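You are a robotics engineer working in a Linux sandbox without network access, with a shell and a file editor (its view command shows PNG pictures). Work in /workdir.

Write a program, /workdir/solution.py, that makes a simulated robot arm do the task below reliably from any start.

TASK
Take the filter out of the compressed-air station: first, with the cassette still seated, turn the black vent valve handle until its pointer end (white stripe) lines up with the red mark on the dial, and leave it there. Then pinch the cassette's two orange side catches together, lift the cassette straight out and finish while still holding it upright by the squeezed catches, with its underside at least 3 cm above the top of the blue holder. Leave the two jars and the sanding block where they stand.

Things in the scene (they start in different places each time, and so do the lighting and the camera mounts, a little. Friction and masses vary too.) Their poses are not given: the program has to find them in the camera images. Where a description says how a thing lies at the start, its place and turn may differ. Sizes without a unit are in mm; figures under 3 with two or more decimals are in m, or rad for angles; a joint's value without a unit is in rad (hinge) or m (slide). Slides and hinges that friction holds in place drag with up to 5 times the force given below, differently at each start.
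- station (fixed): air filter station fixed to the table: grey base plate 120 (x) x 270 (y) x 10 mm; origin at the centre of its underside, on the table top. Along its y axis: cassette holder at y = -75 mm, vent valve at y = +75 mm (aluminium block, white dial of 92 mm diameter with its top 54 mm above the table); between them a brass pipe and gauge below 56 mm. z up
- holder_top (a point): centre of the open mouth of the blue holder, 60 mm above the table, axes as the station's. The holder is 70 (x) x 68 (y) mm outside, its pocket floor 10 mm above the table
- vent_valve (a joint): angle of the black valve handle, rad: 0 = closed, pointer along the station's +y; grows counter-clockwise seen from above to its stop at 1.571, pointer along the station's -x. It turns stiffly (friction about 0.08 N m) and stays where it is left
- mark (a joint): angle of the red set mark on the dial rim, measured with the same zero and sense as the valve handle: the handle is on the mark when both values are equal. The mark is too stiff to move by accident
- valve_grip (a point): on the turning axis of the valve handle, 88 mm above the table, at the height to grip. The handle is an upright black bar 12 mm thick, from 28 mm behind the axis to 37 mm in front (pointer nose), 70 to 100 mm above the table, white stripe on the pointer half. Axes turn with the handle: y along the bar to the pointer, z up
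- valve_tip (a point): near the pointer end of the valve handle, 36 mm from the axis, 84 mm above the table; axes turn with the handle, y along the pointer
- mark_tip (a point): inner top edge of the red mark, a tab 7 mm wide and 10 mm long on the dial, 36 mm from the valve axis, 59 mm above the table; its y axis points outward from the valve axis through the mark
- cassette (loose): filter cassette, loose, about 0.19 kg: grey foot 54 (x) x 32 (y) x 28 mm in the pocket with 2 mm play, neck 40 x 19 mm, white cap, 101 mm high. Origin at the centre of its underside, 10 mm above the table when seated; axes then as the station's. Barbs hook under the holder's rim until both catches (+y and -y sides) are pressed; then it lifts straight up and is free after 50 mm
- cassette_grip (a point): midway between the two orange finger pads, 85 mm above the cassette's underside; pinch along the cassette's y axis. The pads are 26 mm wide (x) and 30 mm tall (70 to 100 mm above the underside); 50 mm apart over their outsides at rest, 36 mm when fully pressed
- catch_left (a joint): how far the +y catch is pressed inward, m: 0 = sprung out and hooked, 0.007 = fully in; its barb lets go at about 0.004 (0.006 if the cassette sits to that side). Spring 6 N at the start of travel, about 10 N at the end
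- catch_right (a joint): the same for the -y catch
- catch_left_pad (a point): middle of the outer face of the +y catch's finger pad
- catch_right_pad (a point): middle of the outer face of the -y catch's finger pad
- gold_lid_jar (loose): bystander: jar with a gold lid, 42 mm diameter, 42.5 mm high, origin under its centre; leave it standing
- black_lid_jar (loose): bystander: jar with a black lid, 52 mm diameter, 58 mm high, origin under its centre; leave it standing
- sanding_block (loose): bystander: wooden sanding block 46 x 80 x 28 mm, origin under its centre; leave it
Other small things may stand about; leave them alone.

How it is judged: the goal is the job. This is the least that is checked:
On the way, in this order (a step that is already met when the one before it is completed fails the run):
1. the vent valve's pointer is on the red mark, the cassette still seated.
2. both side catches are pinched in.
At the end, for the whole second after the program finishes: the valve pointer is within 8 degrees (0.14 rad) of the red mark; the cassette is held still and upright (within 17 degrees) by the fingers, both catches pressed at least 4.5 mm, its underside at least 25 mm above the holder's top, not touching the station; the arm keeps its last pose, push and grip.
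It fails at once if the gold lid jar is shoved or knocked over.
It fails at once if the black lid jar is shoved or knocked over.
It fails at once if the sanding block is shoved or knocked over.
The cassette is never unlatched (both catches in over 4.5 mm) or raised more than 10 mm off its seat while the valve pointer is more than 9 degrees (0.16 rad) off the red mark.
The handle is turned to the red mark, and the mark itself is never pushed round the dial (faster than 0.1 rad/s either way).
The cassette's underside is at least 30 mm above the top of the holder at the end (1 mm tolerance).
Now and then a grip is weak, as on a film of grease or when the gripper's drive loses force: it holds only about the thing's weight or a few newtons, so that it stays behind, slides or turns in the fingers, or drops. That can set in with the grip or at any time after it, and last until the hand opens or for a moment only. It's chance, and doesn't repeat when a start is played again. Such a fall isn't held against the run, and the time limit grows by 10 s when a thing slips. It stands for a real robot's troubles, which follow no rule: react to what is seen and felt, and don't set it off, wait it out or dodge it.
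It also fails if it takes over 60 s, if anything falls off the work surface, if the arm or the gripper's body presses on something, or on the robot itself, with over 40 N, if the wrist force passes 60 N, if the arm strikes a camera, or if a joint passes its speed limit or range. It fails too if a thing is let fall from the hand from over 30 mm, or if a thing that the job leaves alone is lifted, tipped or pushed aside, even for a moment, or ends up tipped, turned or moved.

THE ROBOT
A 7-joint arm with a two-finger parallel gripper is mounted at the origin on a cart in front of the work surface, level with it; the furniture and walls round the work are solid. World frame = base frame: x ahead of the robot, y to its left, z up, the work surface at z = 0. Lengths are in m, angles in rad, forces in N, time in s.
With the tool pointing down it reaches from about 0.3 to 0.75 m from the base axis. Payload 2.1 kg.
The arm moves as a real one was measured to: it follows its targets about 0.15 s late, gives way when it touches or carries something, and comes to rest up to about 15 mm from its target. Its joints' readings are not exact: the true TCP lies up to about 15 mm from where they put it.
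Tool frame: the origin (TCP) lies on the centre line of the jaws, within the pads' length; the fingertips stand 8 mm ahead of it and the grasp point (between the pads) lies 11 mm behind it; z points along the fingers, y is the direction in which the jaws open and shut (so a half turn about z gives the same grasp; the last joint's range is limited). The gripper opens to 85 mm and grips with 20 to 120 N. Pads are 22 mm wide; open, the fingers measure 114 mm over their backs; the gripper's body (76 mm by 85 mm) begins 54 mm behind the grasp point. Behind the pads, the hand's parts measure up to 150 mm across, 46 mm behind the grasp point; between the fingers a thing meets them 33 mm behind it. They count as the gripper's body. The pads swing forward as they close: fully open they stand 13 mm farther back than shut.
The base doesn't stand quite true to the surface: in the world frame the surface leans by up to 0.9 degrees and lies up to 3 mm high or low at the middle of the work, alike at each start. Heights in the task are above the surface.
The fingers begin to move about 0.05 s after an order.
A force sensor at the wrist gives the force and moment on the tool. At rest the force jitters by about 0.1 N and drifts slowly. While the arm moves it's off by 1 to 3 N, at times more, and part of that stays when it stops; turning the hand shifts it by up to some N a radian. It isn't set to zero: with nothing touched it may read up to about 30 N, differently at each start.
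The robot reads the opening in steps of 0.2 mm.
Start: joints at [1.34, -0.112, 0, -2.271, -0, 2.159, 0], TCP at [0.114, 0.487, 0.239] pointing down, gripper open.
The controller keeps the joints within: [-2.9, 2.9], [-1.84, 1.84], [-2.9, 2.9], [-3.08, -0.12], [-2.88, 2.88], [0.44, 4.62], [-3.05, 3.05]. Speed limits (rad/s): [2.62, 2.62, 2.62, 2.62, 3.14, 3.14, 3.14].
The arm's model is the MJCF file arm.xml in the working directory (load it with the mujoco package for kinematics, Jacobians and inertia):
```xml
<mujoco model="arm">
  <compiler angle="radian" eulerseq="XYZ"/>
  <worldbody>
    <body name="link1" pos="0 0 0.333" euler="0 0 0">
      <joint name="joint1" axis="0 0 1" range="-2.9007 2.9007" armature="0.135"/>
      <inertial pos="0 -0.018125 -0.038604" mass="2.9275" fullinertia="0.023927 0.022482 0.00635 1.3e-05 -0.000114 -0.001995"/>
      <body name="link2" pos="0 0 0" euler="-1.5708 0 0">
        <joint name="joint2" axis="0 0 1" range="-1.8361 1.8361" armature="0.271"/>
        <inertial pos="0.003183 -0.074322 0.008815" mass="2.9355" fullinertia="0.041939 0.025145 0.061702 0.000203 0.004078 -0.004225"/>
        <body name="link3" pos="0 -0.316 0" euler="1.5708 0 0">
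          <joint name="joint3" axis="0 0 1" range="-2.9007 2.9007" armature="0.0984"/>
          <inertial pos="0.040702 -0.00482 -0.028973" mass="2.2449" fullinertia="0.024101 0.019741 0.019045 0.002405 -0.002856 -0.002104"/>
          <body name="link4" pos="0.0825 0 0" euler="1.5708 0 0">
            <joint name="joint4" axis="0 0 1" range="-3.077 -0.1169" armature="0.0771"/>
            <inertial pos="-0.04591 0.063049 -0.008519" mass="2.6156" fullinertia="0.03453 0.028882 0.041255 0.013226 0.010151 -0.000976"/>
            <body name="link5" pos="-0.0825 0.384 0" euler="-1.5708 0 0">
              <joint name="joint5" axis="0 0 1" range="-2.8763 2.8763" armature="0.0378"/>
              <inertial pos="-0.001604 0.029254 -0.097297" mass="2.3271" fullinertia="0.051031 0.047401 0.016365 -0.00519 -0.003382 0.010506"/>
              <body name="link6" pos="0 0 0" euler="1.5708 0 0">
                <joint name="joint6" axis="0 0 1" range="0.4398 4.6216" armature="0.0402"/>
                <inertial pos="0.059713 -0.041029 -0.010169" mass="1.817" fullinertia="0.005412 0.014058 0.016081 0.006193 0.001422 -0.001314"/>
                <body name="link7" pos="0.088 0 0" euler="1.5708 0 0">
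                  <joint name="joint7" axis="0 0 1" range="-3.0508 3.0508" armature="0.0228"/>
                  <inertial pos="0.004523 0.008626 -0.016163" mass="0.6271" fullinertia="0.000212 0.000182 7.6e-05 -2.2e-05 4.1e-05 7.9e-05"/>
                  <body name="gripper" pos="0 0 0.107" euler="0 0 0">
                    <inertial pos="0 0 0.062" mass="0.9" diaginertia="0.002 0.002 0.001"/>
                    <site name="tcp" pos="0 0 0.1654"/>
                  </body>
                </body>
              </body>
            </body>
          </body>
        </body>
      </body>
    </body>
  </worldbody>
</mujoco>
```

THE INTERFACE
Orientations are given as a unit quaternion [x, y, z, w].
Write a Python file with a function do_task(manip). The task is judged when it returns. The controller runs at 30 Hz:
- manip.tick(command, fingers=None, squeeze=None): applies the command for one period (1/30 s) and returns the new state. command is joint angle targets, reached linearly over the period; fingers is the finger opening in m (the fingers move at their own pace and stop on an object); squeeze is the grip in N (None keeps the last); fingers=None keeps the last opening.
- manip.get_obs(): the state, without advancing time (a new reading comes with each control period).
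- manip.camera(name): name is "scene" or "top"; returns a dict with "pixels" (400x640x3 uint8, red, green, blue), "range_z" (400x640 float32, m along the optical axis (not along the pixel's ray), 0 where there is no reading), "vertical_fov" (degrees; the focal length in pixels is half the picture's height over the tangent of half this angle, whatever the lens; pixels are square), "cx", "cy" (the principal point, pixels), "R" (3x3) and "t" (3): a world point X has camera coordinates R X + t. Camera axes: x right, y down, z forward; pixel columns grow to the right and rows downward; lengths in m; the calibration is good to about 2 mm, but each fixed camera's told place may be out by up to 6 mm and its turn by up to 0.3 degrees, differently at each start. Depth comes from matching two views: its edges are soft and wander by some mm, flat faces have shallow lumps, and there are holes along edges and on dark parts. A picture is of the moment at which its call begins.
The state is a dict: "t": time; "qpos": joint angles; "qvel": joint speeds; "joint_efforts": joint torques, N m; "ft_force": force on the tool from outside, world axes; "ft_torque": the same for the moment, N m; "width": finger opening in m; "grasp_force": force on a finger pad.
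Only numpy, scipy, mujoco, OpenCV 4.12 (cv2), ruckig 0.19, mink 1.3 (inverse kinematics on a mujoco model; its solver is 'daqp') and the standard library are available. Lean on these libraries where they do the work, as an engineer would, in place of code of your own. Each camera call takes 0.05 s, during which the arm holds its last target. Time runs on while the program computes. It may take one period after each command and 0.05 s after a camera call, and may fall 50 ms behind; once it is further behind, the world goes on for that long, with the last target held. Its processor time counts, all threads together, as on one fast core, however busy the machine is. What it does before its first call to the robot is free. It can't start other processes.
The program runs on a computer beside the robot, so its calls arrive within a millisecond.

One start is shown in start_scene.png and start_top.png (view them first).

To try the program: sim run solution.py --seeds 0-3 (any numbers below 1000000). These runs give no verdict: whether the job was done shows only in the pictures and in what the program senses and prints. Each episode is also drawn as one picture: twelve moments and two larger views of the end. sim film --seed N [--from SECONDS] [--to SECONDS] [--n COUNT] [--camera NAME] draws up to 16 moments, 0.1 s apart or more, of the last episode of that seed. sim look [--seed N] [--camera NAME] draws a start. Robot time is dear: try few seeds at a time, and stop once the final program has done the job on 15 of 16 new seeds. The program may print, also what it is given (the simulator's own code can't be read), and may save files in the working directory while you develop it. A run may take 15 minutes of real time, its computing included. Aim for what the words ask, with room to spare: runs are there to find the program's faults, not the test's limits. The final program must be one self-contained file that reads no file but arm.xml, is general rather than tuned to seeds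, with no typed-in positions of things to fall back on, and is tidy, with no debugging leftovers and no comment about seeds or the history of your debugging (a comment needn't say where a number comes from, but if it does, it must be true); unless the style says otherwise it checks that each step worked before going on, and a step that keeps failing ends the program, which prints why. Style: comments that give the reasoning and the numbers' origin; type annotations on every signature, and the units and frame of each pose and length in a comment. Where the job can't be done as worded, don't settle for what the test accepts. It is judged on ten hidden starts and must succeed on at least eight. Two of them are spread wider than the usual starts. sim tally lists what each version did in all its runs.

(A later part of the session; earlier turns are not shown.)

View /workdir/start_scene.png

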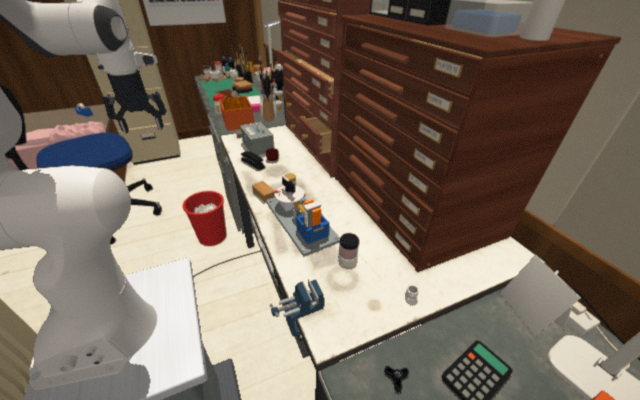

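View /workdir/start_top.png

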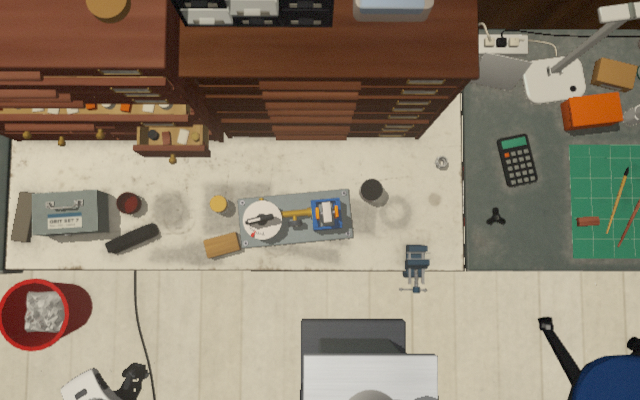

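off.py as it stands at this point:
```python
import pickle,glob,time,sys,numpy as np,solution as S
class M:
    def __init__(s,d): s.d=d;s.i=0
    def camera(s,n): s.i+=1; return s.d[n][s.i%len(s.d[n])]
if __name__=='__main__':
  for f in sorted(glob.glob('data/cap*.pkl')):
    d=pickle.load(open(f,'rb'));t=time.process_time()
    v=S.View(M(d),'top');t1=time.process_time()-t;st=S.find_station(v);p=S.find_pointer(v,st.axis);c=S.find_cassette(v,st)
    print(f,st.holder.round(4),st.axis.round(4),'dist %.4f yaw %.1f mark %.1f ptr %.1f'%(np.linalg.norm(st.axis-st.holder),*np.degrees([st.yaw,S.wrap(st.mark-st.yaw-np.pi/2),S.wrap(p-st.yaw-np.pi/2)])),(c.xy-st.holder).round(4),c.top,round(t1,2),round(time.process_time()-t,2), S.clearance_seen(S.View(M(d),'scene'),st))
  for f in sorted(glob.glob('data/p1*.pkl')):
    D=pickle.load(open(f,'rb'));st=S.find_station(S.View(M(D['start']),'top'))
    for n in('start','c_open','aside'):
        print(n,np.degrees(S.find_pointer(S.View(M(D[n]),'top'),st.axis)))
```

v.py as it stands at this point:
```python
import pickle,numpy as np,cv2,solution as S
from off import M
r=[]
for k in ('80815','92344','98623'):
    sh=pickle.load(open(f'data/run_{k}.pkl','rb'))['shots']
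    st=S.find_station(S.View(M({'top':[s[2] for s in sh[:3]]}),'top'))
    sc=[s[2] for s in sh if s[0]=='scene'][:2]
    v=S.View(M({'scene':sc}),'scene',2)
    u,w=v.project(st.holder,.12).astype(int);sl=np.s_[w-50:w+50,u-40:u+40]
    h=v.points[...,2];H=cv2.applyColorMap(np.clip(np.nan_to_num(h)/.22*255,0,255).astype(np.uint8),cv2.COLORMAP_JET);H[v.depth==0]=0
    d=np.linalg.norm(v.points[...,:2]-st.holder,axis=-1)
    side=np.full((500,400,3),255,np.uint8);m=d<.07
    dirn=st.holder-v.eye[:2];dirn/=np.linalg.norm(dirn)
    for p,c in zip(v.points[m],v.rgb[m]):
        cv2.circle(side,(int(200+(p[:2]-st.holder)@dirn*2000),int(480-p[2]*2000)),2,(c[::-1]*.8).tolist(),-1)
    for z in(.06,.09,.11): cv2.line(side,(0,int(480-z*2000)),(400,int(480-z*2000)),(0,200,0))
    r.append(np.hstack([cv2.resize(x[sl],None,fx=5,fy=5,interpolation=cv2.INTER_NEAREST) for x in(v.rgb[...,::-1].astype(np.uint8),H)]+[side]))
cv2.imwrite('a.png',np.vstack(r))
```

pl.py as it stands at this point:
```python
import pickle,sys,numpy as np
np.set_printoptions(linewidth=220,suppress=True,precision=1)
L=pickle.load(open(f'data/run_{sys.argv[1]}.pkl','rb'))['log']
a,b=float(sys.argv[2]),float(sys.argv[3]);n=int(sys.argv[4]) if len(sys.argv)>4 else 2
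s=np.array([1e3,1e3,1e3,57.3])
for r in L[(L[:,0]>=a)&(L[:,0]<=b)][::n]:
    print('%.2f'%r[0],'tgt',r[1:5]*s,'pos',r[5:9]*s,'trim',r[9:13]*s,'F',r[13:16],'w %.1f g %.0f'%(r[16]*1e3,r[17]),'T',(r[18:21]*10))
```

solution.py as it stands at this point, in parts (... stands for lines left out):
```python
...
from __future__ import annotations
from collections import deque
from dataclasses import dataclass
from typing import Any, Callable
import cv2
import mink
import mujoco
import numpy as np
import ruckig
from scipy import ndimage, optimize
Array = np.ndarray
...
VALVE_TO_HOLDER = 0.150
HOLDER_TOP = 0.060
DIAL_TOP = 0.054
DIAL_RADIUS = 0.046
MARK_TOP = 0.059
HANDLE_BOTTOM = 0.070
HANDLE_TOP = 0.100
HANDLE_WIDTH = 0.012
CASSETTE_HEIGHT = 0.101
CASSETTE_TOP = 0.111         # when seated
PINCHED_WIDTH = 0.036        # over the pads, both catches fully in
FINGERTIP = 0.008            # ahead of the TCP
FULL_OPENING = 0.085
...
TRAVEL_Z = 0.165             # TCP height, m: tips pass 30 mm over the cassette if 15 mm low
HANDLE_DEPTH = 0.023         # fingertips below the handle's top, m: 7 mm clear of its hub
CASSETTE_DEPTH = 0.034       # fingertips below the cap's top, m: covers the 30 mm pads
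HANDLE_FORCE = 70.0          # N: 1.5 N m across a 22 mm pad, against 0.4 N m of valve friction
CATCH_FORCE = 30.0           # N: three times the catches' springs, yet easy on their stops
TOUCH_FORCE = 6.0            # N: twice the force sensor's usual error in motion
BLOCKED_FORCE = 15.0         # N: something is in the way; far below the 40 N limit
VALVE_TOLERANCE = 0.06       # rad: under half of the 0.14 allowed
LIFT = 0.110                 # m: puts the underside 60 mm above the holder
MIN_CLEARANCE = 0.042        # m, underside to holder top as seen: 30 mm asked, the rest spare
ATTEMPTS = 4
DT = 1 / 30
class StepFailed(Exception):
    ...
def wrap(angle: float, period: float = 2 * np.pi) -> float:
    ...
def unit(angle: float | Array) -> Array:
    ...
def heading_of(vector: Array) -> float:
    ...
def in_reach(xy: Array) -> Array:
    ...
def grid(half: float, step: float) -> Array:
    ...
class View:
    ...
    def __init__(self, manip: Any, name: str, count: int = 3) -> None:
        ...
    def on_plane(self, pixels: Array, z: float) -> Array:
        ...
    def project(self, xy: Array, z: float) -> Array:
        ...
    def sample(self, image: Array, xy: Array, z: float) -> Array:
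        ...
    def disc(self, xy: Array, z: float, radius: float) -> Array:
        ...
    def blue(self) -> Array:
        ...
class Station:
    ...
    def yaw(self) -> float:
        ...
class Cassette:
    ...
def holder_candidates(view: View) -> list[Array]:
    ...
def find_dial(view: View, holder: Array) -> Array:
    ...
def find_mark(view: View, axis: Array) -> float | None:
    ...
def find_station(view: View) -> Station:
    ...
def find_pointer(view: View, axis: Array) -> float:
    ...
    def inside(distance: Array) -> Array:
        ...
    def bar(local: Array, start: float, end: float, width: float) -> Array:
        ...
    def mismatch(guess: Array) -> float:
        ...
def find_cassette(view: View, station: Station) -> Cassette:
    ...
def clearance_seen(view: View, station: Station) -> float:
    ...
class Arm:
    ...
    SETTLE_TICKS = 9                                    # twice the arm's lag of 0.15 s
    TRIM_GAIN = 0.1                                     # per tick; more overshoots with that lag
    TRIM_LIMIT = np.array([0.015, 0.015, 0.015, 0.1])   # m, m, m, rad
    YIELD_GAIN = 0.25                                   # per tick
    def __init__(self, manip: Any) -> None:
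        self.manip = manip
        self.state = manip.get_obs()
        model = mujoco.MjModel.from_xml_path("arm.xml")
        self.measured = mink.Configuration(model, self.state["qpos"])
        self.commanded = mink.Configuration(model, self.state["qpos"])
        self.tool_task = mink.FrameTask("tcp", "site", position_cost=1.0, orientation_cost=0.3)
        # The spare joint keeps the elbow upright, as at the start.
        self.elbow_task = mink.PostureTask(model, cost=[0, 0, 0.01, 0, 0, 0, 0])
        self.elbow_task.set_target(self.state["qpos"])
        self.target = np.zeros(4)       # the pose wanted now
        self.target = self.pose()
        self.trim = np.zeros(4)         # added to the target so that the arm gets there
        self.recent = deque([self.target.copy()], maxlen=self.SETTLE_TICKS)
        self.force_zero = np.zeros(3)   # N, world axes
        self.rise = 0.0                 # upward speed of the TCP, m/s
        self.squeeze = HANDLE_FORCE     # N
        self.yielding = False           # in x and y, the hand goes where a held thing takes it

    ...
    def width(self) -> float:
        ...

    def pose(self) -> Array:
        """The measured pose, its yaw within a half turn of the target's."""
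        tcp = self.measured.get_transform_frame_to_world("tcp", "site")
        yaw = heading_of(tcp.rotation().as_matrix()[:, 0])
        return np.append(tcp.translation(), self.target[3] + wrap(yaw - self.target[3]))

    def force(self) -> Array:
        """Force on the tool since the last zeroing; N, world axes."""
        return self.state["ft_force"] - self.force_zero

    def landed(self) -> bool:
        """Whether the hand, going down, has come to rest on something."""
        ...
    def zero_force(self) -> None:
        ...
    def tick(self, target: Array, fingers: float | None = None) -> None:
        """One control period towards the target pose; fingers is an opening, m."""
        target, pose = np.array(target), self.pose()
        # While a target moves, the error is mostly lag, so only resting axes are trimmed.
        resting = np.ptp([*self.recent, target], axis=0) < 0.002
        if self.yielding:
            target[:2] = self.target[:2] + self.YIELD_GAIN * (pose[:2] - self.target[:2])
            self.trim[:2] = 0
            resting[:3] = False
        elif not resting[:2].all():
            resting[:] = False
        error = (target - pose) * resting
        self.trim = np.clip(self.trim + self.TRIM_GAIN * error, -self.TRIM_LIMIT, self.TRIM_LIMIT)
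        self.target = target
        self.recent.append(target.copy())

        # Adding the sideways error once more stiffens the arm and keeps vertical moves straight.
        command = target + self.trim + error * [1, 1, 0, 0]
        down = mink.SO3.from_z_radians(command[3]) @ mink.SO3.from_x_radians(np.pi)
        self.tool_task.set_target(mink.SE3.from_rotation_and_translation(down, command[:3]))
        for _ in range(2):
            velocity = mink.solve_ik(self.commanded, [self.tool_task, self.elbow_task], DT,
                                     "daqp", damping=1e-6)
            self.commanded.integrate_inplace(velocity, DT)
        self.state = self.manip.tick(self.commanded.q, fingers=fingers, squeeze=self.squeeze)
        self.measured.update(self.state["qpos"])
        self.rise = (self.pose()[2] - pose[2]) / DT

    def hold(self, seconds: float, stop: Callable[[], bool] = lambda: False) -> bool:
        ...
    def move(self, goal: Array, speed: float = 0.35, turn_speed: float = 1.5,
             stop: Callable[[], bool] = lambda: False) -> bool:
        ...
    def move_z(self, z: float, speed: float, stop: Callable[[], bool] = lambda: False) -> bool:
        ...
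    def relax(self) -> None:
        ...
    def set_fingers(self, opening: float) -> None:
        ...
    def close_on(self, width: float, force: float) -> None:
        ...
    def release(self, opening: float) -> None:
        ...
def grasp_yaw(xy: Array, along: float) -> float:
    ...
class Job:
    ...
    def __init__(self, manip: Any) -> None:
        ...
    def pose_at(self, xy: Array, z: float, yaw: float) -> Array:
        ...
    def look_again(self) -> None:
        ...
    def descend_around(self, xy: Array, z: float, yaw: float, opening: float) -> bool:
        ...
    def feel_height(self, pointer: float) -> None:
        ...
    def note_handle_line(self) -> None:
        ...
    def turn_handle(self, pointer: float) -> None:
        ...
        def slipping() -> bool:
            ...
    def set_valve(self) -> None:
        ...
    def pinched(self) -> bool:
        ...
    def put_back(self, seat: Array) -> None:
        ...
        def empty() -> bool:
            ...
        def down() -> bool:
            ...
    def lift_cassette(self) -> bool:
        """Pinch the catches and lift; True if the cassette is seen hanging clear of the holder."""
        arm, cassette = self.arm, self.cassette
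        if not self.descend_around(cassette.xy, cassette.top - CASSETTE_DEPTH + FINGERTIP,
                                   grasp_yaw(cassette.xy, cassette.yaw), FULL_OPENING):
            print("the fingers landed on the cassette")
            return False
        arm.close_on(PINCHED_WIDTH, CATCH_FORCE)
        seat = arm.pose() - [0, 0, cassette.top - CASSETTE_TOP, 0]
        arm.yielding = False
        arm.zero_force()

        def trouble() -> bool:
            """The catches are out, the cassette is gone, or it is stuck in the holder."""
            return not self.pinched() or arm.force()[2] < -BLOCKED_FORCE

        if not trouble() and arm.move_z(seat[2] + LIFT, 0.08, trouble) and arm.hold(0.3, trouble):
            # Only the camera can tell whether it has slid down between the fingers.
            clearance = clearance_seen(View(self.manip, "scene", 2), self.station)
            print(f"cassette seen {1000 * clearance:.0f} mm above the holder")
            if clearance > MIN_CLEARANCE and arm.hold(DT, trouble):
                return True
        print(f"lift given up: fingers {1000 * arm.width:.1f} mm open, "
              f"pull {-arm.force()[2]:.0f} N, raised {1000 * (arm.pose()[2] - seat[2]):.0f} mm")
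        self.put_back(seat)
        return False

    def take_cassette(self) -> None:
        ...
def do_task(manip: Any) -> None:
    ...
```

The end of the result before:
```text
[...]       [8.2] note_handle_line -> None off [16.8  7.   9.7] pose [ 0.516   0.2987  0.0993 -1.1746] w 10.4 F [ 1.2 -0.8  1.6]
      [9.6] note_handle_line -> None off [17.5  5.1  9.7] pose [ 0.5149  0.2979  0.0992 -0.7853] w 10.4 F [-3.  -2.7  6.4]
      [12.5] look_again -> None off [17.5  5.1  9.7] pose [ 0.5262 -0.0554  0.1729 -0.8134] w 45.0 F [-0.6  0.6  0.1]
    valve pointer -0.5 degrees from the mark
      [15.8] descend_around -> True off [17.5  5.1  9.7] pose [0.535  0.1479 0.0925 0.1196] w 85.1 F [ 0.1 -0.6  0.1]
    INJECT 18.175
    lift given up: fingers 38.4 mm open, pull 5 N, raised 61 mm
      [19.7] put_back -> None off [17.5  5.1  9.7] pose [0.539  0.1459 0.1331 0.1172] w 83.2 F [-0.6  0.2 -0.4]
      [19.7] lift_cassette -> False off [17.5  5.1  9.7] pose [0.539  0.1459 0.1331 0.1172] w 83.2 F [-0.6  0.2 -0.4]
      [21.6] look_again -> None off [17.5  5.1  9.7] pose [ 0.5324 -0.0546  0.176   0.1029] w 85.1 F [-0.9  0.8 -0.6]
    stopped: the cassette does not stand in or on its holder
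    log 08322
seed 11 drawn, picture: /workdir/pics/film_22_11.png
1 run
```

```bash
cd /workdir; cat > v.py <<'E'
import pickle,numpy as np,cv2,solution as S
from off import M
r=[]
for k,idx in (('72054',(6,9,12)),('08322',(0,3,6))):
    sh=[s[2] for s in pickle.load(open(f'data/run_{k}.pkl','rb'))['shots'] if s[0]=='top']
    st=S.find_station(S.View(M({'top':sh[:3]}),'top'));row=[]
    for i in idx:
        v=S.View(M({'top':sh[i:i+3]}),'top')
        u,w=v.project(st.holder,.1).astype(int);sl=np.s_[w-40:w+40,u-40:u+40]
        row.append(cv2.resize(np.clip(v.rgb[sl][...,::-1],0,255).astype(np.uint8),None,fx=5,fy=5,interpolation=cv2.INTER_CUBIC))
        print(k,i,np.nanpercentile(v.points[v.disc(st.holder,.111,.04),2],95))
    r.append(np.hstack(row))
cv2.imwrite('a.png',np.vstack(r))
E
python v.py; sim film --seed 11 --from 18.2 --to 20.4 --n 12; python pl.py 72054 25.4 27 2
```

View /workdir/a.png

View /workdir/pics/film_22_11.png

```text
72054 6 0.1365678561937171
72054 9 0.13593581916392294
72054 12 0.13039633036682927
08322 0 0.10699244302351962
08322 3 0.10703963067366615
08322 6 0.05468573674371824
picture: /workdir/pics/part_3_11.png
25.42 tgt [512.6 -18.6 116.4 -11.7] pos [512.6 -18.9 115.1 -11.8] trim [ 0.   0.   1.9 -0.9] F [-0.9  0.4  1.8] w 54.0 g 2 T [-7.5  5.1 -5.5]
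25.48 tgt [512.6 -18.8 116.4 -11.7] pos [512.9 -19.3 115.8 -11.9] trim [ 0.   0.   1.9 -0.9] F [-1.5 -0.5  1.3] w 50.2 g 8 T [-9.9  7.  -5.2]
25.55 tgt [512.8 -19.  116.4 -11.7] pos [513.1 -19.5 116.1 -11.9] trim [ 0.   0.   1.9 -0.9] F [-1.7 -1.7  3.6] w 46.2 g 9 T [-14.1   9.2  -4.9]
25.62 tgt [512.9 -19.3 116.4 -11.7] pos [513.2 -20.1 116.5 -12. ] trim [ 0.   0.   1.9 -0.8] F [-1.5 -1.7  2.9] w 42.2 g 11 T [-14.3   9.1  -5.2]
25.68 tgt [513.1 -19.8 116.4 -11.7] pos [513.3 -21.  116.7 -12. ] trim [ 0.   0.   1.9 -0.8] F [-3.7 -1.   8.4] w 38.4 g 24 T [-9.5 13.5 -5.4]
25.75 tgt [513.2 -20.3 116.4 -11.7] pos [513.4 -20.9 117.3 -12. ] trim [ 0.   0.   1.9 -0.7] F [-2.6  0.   1.7] w 37.3 g 30 T [-8.2  9.5 -5.4]
25.82 tgt [513.2 -20.6 116.4 -11.7] pos [513.2 -20.9 117.2 -12. ] trim [ 0.   0.   1.9 -0.6] F [-2.4 -0.4  3.2] w 37.3 g 30 T [-9.   9.7 -5.3]
25.88 tgt [513.2 -20.7 116.4 -11.7] pos [513.2 -20.9 117.2 -12. ] trim [ 0.   0.   1.9 -0.5] F [-2.4 -0.5  3.2] w 37.3 g 30 T [-9.   9.8 -5.4]
25.95 tgt [513.2 -20.8 116.4 -11.7] pos [513.2 -20.9 117.2 -12. ] trim [ 0.   0.   1.9 -0.5] F [-2.4 -0.3  3.2] w 37.3 g 30 T [-9.   9.8 -5.4]
26.02 tgt [513.2 -20.8 116.4 -11.7] pos [513.2 -20.9 117.2 -12. ] trim [ 0.   0.   1.9 -0.4] F [-2.4 -0.2  3.2] w 37.3 g 30 T [-8.9  9.8 -5.4]
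26.08 tgt [513.2 -20.8 116.4 -11.7] pos [513.2 -20.9 117.2 -12. ] trim [ 0.   0.   1.9 -0.3] F [-2.3 -0.2  3.2] w 37.3 g 30 T [-9.1  9.7 -5.4]
26.15 tgt [513.2 -20.9 116.4 -11.7] pos [513.2 -20.9 117.2 -12. ] trim [ 0.   0.   1.9 -0.3] F [-2.3 -0.4  3.2] w 37.3 g 30 T [-9.   9.8 -5.5]
26.22 tgt [513.2 -20.9 116.4 -11.8] pos [513.2 -20.9 117.2 -12. ] trim [ 0.   0.   1.7 -0.2] F [-0.   0.2 -0.1] w 37.3 g 30 T [-9.   9.8 -5.4]
26.28 tgt [513.2 -20.9 116.4 -12. ] pos [513.2 -20.9 117.2 -12. ] trim [-0.   0.   1.6 -0.2] F [-0.1 -0.  -0.1] w 37.3 g 30 T [-9.   9.7 -5.4]
26.35 tgt [513.2 -20.9 116.4 -12. ] pos [513.2 -20.9 117.2 -12. ] trim [-0.   0.   1.4 -0.2] F [-0.1  0.  -0. ] w 37.3 g 30 T [-9.1  9.8 -5.4]
26.42 tgt [513.2 -20.9 116.4 -12. ] pos [513.2 -20.9 117.2 -12. ] trim [-0.   0.   1.3 -0.2] F [ 0. -0. -0.] w 37.3 g 30 T [-9.   9.9 -5.4]
26.48 tgt [513.2 -20.9 116.4 -12. ] pos [513.2 -20.9 117.2 -12. ] trim [-0.   0.   1.1 -0.2] F [ 0.1 -0.1  0. ] w 37.3 g 30 T [-9.   9.8 -5.3]
26.55 tgt [513.2 -20.9 115.4 -12. ] pos [513.2 -20.9 117.2 -12. ] trim [-0.   0.   0.8 -0.2] F [0.2 0.  0. ] w 37.3 g 30 T [-9.1  9.8 -5.4]
26.62 tgt [513.2 -20.9 112.7 -12. ] pos [513.2 -20.9 117.1 -12. ] trim [-0.   0.   0.8 -0.2] F [ 0.3 -0.1  0.4] w 37.3 g 30 T [-9.2  9.7 -5.4]
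26.68 tgt [513.2 -20.9 109.3 -12. ] pos [513.1 -20.9 117.  -12. ] trim [ 0.   0.   0.8 -0.2] F [ 0.6 -0.4  2. ] w 37.3 g 31 T [-9.9  9.  -5.4]
26.75 tgt [513.2 -20.9 106.  -12. ] pos [512.9 -21.  116.9 -12.1] trim [ 0.1  0.   0.8 -0.2] F [ 0.7 -0.3  3.7] w 37.3 g 31 T [-9.2  8.3 -5.4]
26.82 tgt [513.2 -20.9 102.7 -12. ] pos [512.9 -21.2 116.7 -12.1] trim [ 0.1  0.1  0.8 -0.2] F [ 0.1 -0.7  7.3] w 37.3 g 31 T [-9.5 10.8 -5.3]
26.88 tgt [513.2 -20.9 116.7 -12.1] pos [512.9 -21.3 116.5 -12.1] trim [0.2 0.1 0.  0. ] F [1.8 0.7 1. ] w 38.7 g 20 T [-4.8  6.5 -5.7]
26.95 tgt [513.2 -20.9 116.7 -12.1] pos [512.8 -21.3 115.8 -12.1] trim [0.3 0.2 0.  0. ] F [ 2.2  1.5 -4.4] w 48.2 g 8 T [-5.   4.5 -5.6]
```

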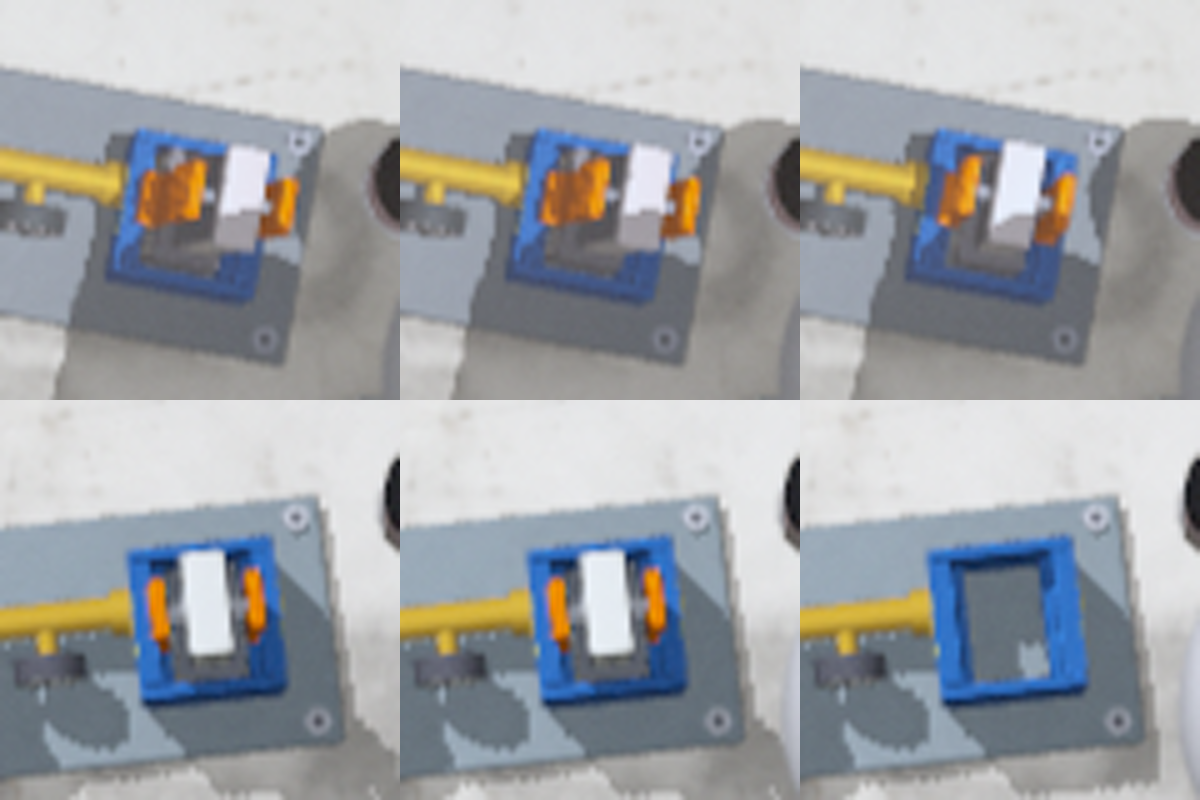

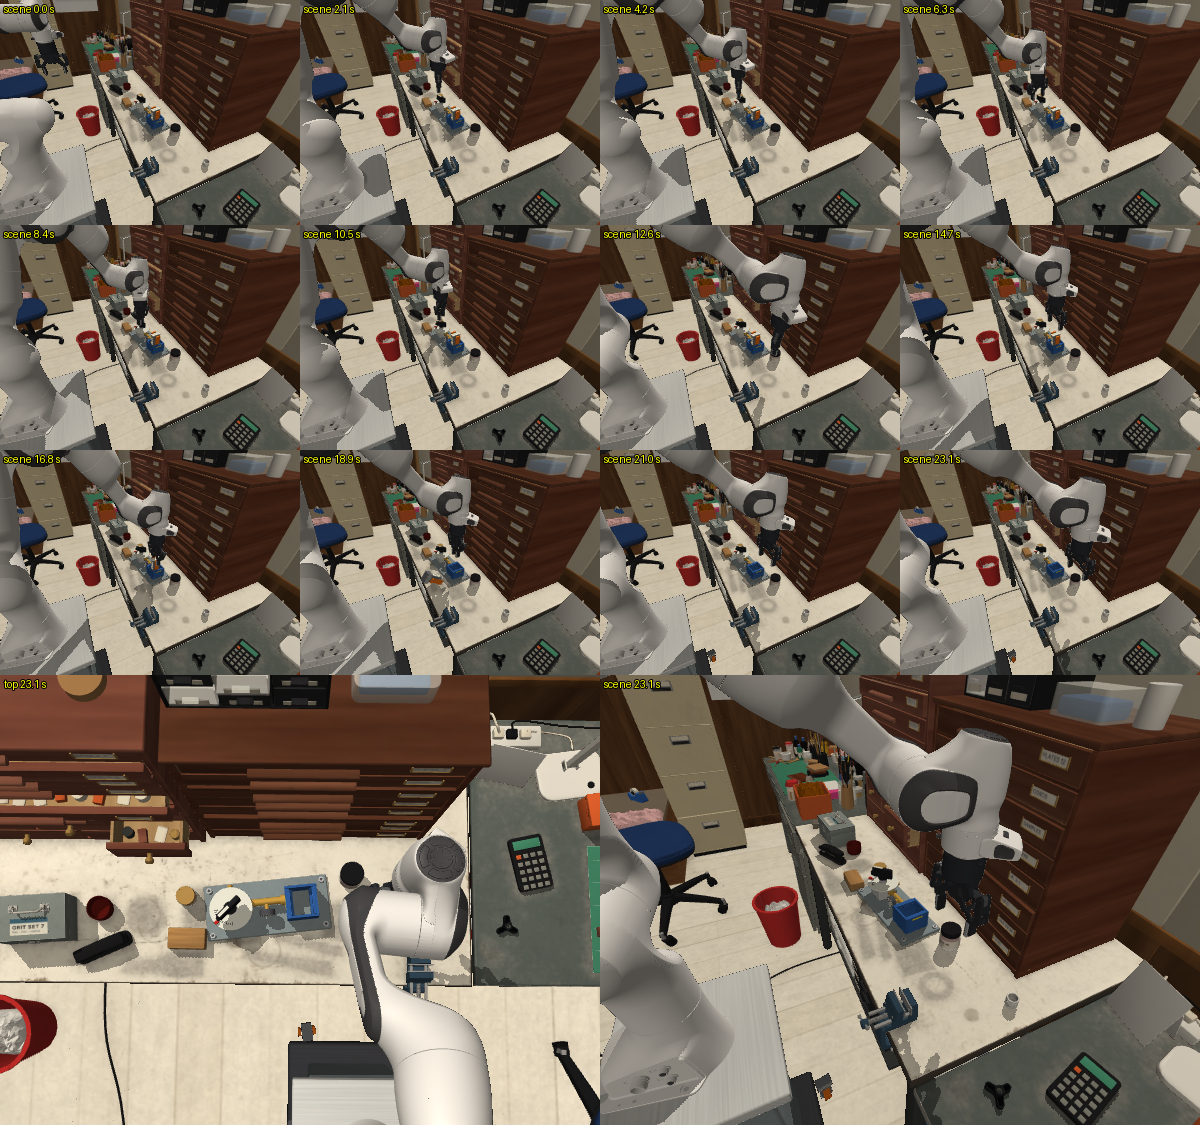

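```bash
cd /workdir; cat > tilt.py <<'E'
import pickle,sys,numpy as np,mujoco
np.set_printoptions(linewidth=220,suppress=True,precision=1)
m=mujoco.MjModel.from_xml_path('arm.xml');d=mujoco.MjData(m)
L=pickle.load(open(f'data/run_{sys.argv[1]}.pkl','rb'))['log']
for r in L[(L[:,0]>=float(sys.argv[2]))&(L[:,0]<=float(sys.argv[3]))][::4]:
    d.qpos[:]=r[-7:];mujoco.mj_kinematics(m,d);z=d.site_xmat[0].reshape(3,3)[:,2]
    print('%.2f'%r[0],'tcp',r[5:8]*1e3,'tilt',z[:2]*57.3,'foot',(d.site_xpos[0]+.075*z)[:2]*1e3,'F',r[13:16],'w %.1f'%(r[16]*1e3))
E
python tilt.py 54457 16.4 19.7; python tilt.py 11185 17.4 20
```

```text
16.42 tcp [542.8 150.2  98.7] tilt [-1.2 -0.1] foot [541.3 150.1] F [-0.4  1.  -0.4] w 85.1
16.55 tcp [543.1 150.4  92.9] tilt [-1.2 -0.1] foot [541.6 150.2] F [-0.2 -0.5 -1.4] w 85.1
16.68 tcp [543.4 150.4  92.7] tilt [-1.1 -0.1] foot [542.  150.3] F [-0.6 -0.1 -0.8] w 85.1
16.82 tcp [543.5 150.5  92.7] tilt [-1.1 -0.1] foot [542.1 150.3] F [-0.5 -0.2 -0.8] w 83.8
16.95 tcp [543.5 150.5  92.7] tilt [-1.1 -0.1] foot [542.1 150.4] F [-0.5 -0.1 -0.8] w 76.0
17.08 tcp [543.5 150.6  92.7] tilt [-1.1 -0.1] foot [542.  150.4] F [-0.3 -0.3 -0.6] w 67.9
17.22 tcp [543.5 150.6  92.7] tilt [-1.1 -0.1] foot [542.  150.4] F [-0.4 -0.3 -0.8] w 60.0
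17.35 tcp [543.6 150.4  92.8] tilt [-1.1 -0.1] foot [542.2 150.2] F [-0.2 -5.3  4.4] w 52.0
17.48 tcp [544.6 148.8  94.2] tilt [-0.9 -0.2] foot [543.4 148.6] F [-1.3 -0.3  5.5] w 44.1
17.62 tcp [544.8 149.6  95.2] tilt [-0.8 -0.2] foot [543.7 149.4] F [-1.4 -1.4  5.6] w 36.1
17.75 tcp [545.2 149.6  96.1] tilt [-0.7 -0.1] foot [544.2 149.4] F [ 0.  -0.1  0.3] w 32.4
17.88 tcp [545.2 149.6  96.1] tilt [-0.7 -0.1] foot [544.2 149.4] F [0.3 0.  0.7] w 32.4
18.02 tcp [545.2 149.6  96.1] tilt [-0.7 -0.1] foot [544.2 149.4] F [0.3 0.  0.7] w 32.4
18.15 tcp [545.1 149.6  96.1] tilt [-0.7 -0.1] foot [544.2 149.4] F [-0.1  0.  -0. ] w 32.4
18.28 tcp [545.1 149.6  96.1] tilt [-0.7 -0.1] foot [544.2 149.4] F [ 0.   0.1 -0.2] w 32.4
18.42 tcp [545.5 149.7  97. ] tilt [-0.7 -0.1] foot [544.6 149.5] F [-0.8 -0.5 -4.6] w 32.4
18.55 tcp [546.2 149.9 102.3] tilt [-0.4 -0.1] foot [545.6 149.8] F [-3.6 -0.1 -5.5] w 32.4
18.68 tcp [545.9 149.7 112.8] tilt [-0.3 -0. ] foot [545.5 149.7] F [-3.1 -0.9 -5.5] w 32.4
18.82 tcp [545.4 149.6 125.8] tilt [-0.1  0. ] foot [545.4 149.6] F [-3.3 -0.6 -4.3] w 32.4
18.95 tcp [545.  149.4 137.7] tilt [0.2 0.1] foot [545.2 149.5] F [-2.2  0.7 -4.2] w 32.4
19.08 tcp [545.2 149.5 148.4] tilt [0.4 0.1] foot [545.8 149.7] F [-2.  -0.  -4.1] w 32.4
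19.22 tcp [548.5 150.4 160.2] tilt [0.9 0.3] foot [549.7 150.7] F [-0.9 -0.3 -3.9] w 32.4
19.35 tcp [547.3 150.  170.5] tilt [0.9 0.3] foot [548.4 150.4] F [-0.7  0.6 -3.9] w 32.4
19.48 tcp [544.8 149.4 181. ] tilt [0.8 0.2] foot [545.9 149.7] F [-0.8 -0.4 -4. ] w 32.4
19.62 tcp [545.2 149.6 192.6] tilt [1.  0.3] foot [546.5 150. ] F [-2.3  0.  -3.7] w 33.8
17.42 tcp [504.9  78.2  94.2] tilt [-0.8 -0.1] foot [503.8  78.1] F [-1.3 -1.5  8.9] w 34.3
17.55 tcp [505.1  78.2  94.8] tilt [-0.7 -0.1] foot [504.1  78.1] F [1.  0.1 1.2] w 32.6
17.68 tcp [505.1  78.2  94.8] tilt [-0.7 -0.1] foot [504.1  78.1] F [0.9 0.2 1. ] w 32.6
17.82 tcp [505.1  78.3  94.8] tilt [-0.7 -0.1] foot [504.1  78.1] F [0.9 0.2 0.9] w 32.6
17.95 tcp [505.1  78.2  94.8] tilt [-0.7 -0.1] foot [504.1  78.1] F [-0.1 -0.   0.1] w 32.6
18.08 tcp [505.1  78.3  94.9] tilt [-0.7 -0.1] foot [504.2  78.1] F [-0.3  0.3 -2.3] w 32.6
18.22 tcp [506.   78.4  96.9] tilt [-0.5 -0.1] foot [505.4  78.3] F [-3.6  0.1 -4.8] w 32.4
18.35 tcp [505.9  78.4 103.6] tilt [-0.4 -0. ] foot [505.4  78.4] F [-3.5 -0.7 -5.3] w 32.4
18.48 tcp [505.6  78.4 115.5] tilt [-0.2 -0. ] foot [505.3  78.4] F [-3.2  0.5 -4.1] w 32.4
18.62 tcp [505.1  78.4 128.5] tilt [0.1 0. ] foot [505.2  78.4] F [-3.1  0.9 -3.8] w 32.4
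18.75 tcp [504.8  78.4 140. ] tilt [0.3 0. ] foot [505.2  78.5] F [-2.9  0.5 -3.3] w 32.4
18.88 tcp [506.6  78.7 151.1] tilt [0.7 0.1] foot [507.5  78.8] F [-1.5 -1.2 -3.1] w 32.4
19.02 tcp [508.6  79.  162.3] tilt [0.9 0.1] foot [509.9  79.1] F [-0.3  0.  -3.2] w 32.4
19.15 tcp [506.   78.5 172.2] tilt [0.8 0.1] foot [507.1  78.7] F [-0.5 -0.  -3.6] w 32.4
19.28 tcp [504.5  78.3 183.3] tilt [0.9 0.1] foot [505.6  78.4] F [-1.5 -0.2 -3.8] w 32.4
19.42 tcp [506.   78.5 194.8] tilt [1.  0.1] foot [507.3  78.6] F [-1.5 -0.3 -3.2] w 32.4
19.55 tcp [505.9  78.5 200.2] tilt [1.  0.1] foot [507.2  78.6] F [-1.2  0.2 -3.1] w 32.4
19.68 tcp [504.8  78.3 200.1] tilt [0.8 0.1] foot [505.8  78.4] F [-1.   0.1 -3.4] w 32.4
```

```bash
cd /workdir; python - <<'E'
s=open('solution.py').read()
def rep(a,b,n=1):
    global s
    assert s.count(a)==n,(a,s.count(a)); s=s.replace(a,b)
rep('''        down = mink.SO3.from_z_radians(command[3]) @ mink.SO3.from_x_radians(np.pi)
''','''        # Wrist friction leans the tool by about a degree, which swings a held cassette's foot by
        # most of its play in the pocket; it is trimmed out in the same way.
        lean = self.lean() * resting[:2].all()
        self.lean_trim = np.clip(self.lean_trim + 2 * self.TRIM_GAIN * lean, -0.05, 0.05)
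        back = self.lean_trim + lean
        down = (mink.SO3.exp(np.array([-back[1], back[0], 0.0]))
                @ mink.SO3.from_z_radians(command[3]) @ mink.SO3.from_x_radians(np.pi))
''')
rep('''        self.recent = deque''','''        self.lean_trim = np.zeros(2)    # rad, world x and y
        self.recent = deque''')
rep('''    def force(self)''','''    def lean(self) -> Array:
        """How far the fingers point along world x and y instead of straight down, rad."""
        tcp = self.measured.get_transform_frame_to_world("tcp", "site")
        return tcp.rotation().as_matrix()[:2, 2]

    def force(self)''')
rep('''        seat = arm.pose() - [0, 0, cassette.top - CASSETTE_TOP, 0]
        arm.yielding = False
''','''        arm.yielding = False
        if cassette.top > CASSETTE_TOP:
            # After a slip it rests on its barbs and may lean: stand it up over the pocket.
            arm.move(np.array([*(self.station.holder + self.offset[:2]), *arm.target[2:]]), 0.03)
            arm.hold(0.5)
        seat = arm.pose() - [0, 0, cassette.top - CASSETTE_TOP, 0]
''')
rep("arm.move_z(seat[2] + LIFT, 0.08, trouble)","arm.move_z(seat[2] + LIFT, 0.06, trouble)")
open('solution.py','w').write(s)
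E
mk(){ cat solution.py wrap.txt inj.txt > $1; echo "VALVE,H,W,N=$2" >> $1; }
mk i3.py "0,.03,.056,8"; mk i4.py "0,.07,.056,14"; sim run i3.py --seeds 10;  sim run i4.py --seeds 11; python tilt.py 08322 15 19.5
```

```text
seed 10: ran (30.27 s, 0.22 s of it while the program computed)
  peaks (forces smoothed over 0.04 s; joint_speed as a share of its limit): {'wrist_N': 11.94, 'joint_speed': 0.43}
  printed:
    Station(holder=array([ 0.50200313, -0.00559128]), axis=array([0.53255036, 0.14212988]), mark=2.648314024823127) Cassette(xy=array([ 0.50100313, -0.00359128]), top=0.111, yaw=-0.20391558767889784)
      [4.6] feel_height -> None off [0.  0.  8.1] pose [ 0.534   0.1432  0.1196 -0.9254] w 22.0 F [-0.  -0.   0.1]
      [7.1] descend_around -> True off [0.  0.  8.1] pose [ 0.5325  0.1421  0.0941 -1.7128] w 67.9 F [ 0.4 -0.3 -0.1]
      [8.5] note_handle_line -> None off [11.1 -1.7  8.1] pose [ 0.5439  0.1406  0.0959 -1.7195] w 10.6 F [ 1.2 -0.8  1.7]
      [10.9] note_handle_line -> None off [11.1 -2.1  8.1] pose [ 0.5432  0.1403  0.0958 -0.503 ] w 10.6 F [-1.9  1.   4.4]
      [13.7] look_again -> None off [11.1 -2.1  8.1] pose [ 0.4592 -0.1852  0.1711 -0.5328] w 45.0 F [-0.8  2.1  0.2]
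    valve pointer -0.3 degrees from the mark
      [16.8] descend_around -> True off [11.1 -2.1  8.1] pose [ 0.5126 -0.0059  0.0915 -0.2024] w 85.1 F [ 0.  -0.3  0.7]
    INJECT 19.075
    lift given up: fingers 38.4 mm open, pull 3 N, raised 37 mm
      [19.9] put_back -> None off [11.1 -2.1  8.1] pose [ 0.5126 -0.0091  0.1314 -0.2119] w 84.6 F [ 0.1 -0.1 -0.7]
      [19.9] lift_cassette -> False off [11.1 -2.1  8.1] pose [ 0.5126 -0.0091  0.1314 -0.2119] w 84.6 F [ 0.1 -0.1 -0.7]
      [21.8] look_again -> None off [11.1 -2.1  8.1] pose [ 0.4673 -0.1887  0.1692 -0.2186] w 85.1 F [ 0.6 -0.1 -1.1]
      [24.8] descend_around -> True off [11.1 -2.1  8.1] pose [ 0.5146 -0.0054  0.1075 -0.207 ] w 85.1 F [ 0.1 -0.5 -0.5]
    cassette seen 64 mm above the holder
      [29.0] lift_cassette -> True off [11.1 -2.1  8.1] pose [ 0.5124 -0.0077  0.2013 -0.2024] w 32.3 F [-0.4  0.2 -0.3]
    done: valve on the mark, cassette held above the holder
    log 72054
seed 10 drawn, picture: /workdir/pics/film_23_10.png
1 run
seed 11: ran (30.44 s, 0.26 s of it while the program computed)
  peaks (forces smoothed over 0.04 s; joint_speed as a share of its limit): {'wrist_N': 10.9, 'joint_speed': 0.43}
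  printed:
    Station(holder=array([0.51668197, 0.1426658 ]), axis=array([0.499056  , 0.29120601]), mark=2.36509083571052) Cassette(xy=array([0.51668197, 0.1426658 ]), top=0.111, yaw=0.11810895955610601)
      [4.2] feel_height -> None off [0.  0.  9.5] pose [ 0.5008  0.2922  0.1211 -0.386 ] w 22.0 F [-0.3  0.1 -0.5]
      [6.7] descend_around -> True off [0.  0.  9.5] pose [ 0.4988  0.2908  0.0951 -1.1715] w 67.9 F [-0.2  0.6  0.2]
      [8.1] note_handle_line -> None off [16.8  7.   9.5] pose [ 0.5166  0.2971  0.099  -1.1768] w 10.4 F [1.  0.7 1.6]
      [9.5] note_handle_line -> None off [17.6  4.9  9.5] pose [ 0.5159  0.2966  0.0989 -0.7861] w 10.4 F [-2.  -0.6  4.7]
      [12.3] look_again -> None off [17.6  4.9  9.5] pose [ 0.526  -0.0528  0.1722 -0.8099] w 45.0 F [-0.4  0.   0.4]
    valve pointer -0.7 degrees from the mark
      [15.6] descend_around -> True off [17.6  4.9  9.5] pose [0.5349 0.1478 0.0932 0.12  ] w 85.1 F [ 0.2 -0.3 -0.5]
    INJECT 18.5583
    lift given up: fingers 38.2 mm open, pull 6 N, raised 77 mm
      [20.1] put_back -> None off [17.6  4.9  9.5] pose [0.5385 0.1461 0.1629 0.1206] w 83.2 F [ 0.1 -0.8  0.4]
      [20.1] lift_cassette -> False off [17.6  4.9  9.5] pose [0.5385 0.1461 0.1629 0.1206] w 83.2 F [ 0.1 -0.8  0.4]
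      [21.8] look_again -> None off [17.6  4.9  9.5] pose [ 0.5368 -0.055   0.1754  0.1036] w 85.1 F [0.2 0.3 0.7]
      [24.9] descend_around -> True off [17.6  4.9  9.5] pose [0.535  0.1489 0.1077 0.1157] w 85.1 F [-0.5 -0.1 -0.8]
    cassette seen 63 mm above the holder
      [29.1] lift_cassette -> True off [17.6  4.9  9.5] pose [0.5334 0.1482 0.2011 0.1174] w 32.3 F [-0.9  1.2  0.1]
    done: valve on the mark, cassette held above the holder
    log 08322
seed 11 drawn, picture: /workdir/pics/film_24_11.png
1 run
15.03 tcp [532.9 147.4 122. ] tilt [-0.2 -0.1] foot [532.6 147.3] F [ 0.2 -0.4 -0.7] w 85.1
15.16 tcp [534.1 147.7 111.7] tilt [0.1 0. ] foot [534.3 147.8] F [-0.  -0.5 -0.3] w 85.1
15.29 tcp [532.9 147.4 100.7] tilt [-0.1 -0. ] foot [532.8 147.4] F [-0.1 -0.6 -1. ] w 85.1
15.43 tcp [533.8 147.6  93.9] tilt [-0. -0.] foot [533.8 147.6] F [-0.1 -0.3 -1.5] w 85.1
15.56 tcp [534.9 147.8  93.2] tilt [0.2 0. ] foot [535.2 147.8] F [ 0.2 -0.5 -0.6] w 85.1
15.69 tcp [534.9 147.8  93.2] tilt [0.2 0. ] foot [535.2 147.8] F [ 0.2 -0.4 -0.7] w 85.1
15.82 tcp [534.8 148.4  93.2] tilt [0.2 0. ] foot [535.  148.5] F [ 0.1 -0.5 -0.7] w 78.0
15.96 tcp [534.5 149.3  93.2] tilt [0.2 0.1] foot [534.7 149.4] F [ 0.3 -0.4 -0.7] w 69.9
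16.09 tcp [534.4 149.7  93.2] tilt [0.2 0. ] foot [534.6 149.7] F [ 0.5 -1.  -0.2] w 62.0
16.23 tcp [535.4 147.1  93.9] tilt [ 0.3 -0.2] foot [535.8 146.9] F [ 0.1 -5.8  3.4] w 54.0
16.36 tcp [536.4 145.2  95.1] tilt [ 0.5 -0.3] foot [537.  144.9] F [-0.5 -1.1  4.8] w 46.1
16.49 tcp [536.6 146.4  96.2] tilt [ 0.6 -0.3] foot [537.3 146. ] F [-1.1 -2.1  5.5] w 38.1
16.62 tcp [537.3 145.5  97.2] tilt [ 0.7 -0.3] foot [538.2 145.2] F [-0.3 -0.9  2.9] w 32.4
16.76 tcp [537.3 145.6  97.2] tilt [ 0.7 -0.3] foot [538.2 145.2] F [-0.2 -1.1  3. ] w 32.4
16.89 tcp [537.2 145.6  97.2] tilt [ 0.7 -0.3] foot [538.1 145.2] F [ 0.  -1.1  2.9] w 32.4
17.02 tcp [537.3 145.6  97.2] tilt [ 0.7 -0.3] foot [538.2 145.2] F [-0.1 -0.   0.1] w 32.4
17.16 tcp [537.3 145.5  97.2] tilt [ 0.7 -0.3] foot [538.2 145.2] F [-0.3  0.3 -0.5] w 32.4
17.29 tcp [537.5 145.5  97.5] tilt [ 0.6 -0.1] foot [538.3 145.3] F [-0.9  0.4 -6. ] w 32.4
17.43 tcp [538.1 145.6  99.8] tilt [ 0.3 -0.1] foot [538.4 145.5] F [-1.1  0.6 -6.2] w 32.4
17.56 tcp [538.6 145.8 105.7] tilt [-0.2 -0.2] foot [538.3 145.6] F [-0.6  0.2 -6.4] w 32.4
17.69 tcp [538.5 145.8 114.1] tilt [-0.1 -0.1] foot [538.4 145.6] F [-1.2 -0.6 -5.9] w 32.4
17.82 tcp [538.3 145.7 123.3] tilt [ 0.1 -0.1] foot [538.4 145.6] F [-0.9  0.  -5.8] w 32.4
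17.96 tcp [538.  145.7 132. ] tilt [0.2 0. ] foot [538.3 145.7] F [-0.8  0.7 -5.6] w 32.4
18.09 tcp [537.9 145.6 140.4] tilt [0.3 0.1] foot [538.3 145.7] F [-0.6  0.5 -5.8] w 32.4
18.23 tcp [538.1 145.7 148.7] tilt [0.1 0. ] foot [538.3 145.7] F [ 0.2  0.7 -6.8] w 32.4
18.36 tcp [538.6 145.8 156.6] tilt [ 0. -0.] foot [538.6 145.8] F [ 0.4  0.3 -5.6] w 32.4
18.49 tcp [538.  145.7 164.2] tilt [ 0. -0.] foot [538.1 145.6] F [ 0.   1.1 -6.1] w 32.4
18.62 tcp [537.3 145.5 172.2] tilt [ 0. -0.] foot [537.4 145.5] F [-0.9  0.8 -5.8] w 33.8
18.76 tcp [537.4 145.5 180.3] tilt [ 0.1 -0. ] foot [537.5 145.5] F [ 0.4  1.3 -0.6] w 53.1
18.89 tcp [535.6 145.1 177.1] tilt [-0.3 -0.1] foot [535.2 145. ] F [ 0.3  0.4 -3.1] w 56.0
19.02 tcp [534.  144.7 172.2] tilt [-0.8 -0.2] foot [533.  144.4] F [-0.3  0.9 -4.1] w 56.0
19.16 tcp [534.5 144.8 171.9] tilt [-0.7 -0.2] foot [533.5 144.5] F [0.  0.1 0.5] w 45.3
19.29 tcp [536.6 145.4 172.3] tilt [-0.2 -0.1] foot [536.3 145.3] F [0.7 0.3 1.3] w 25.2
19.43 tcp [535.3 145.  168.2] tilt [-0.2 -0.1] foot [535.  144.9] F [0.4 0.3 0.5] w 5.2
```

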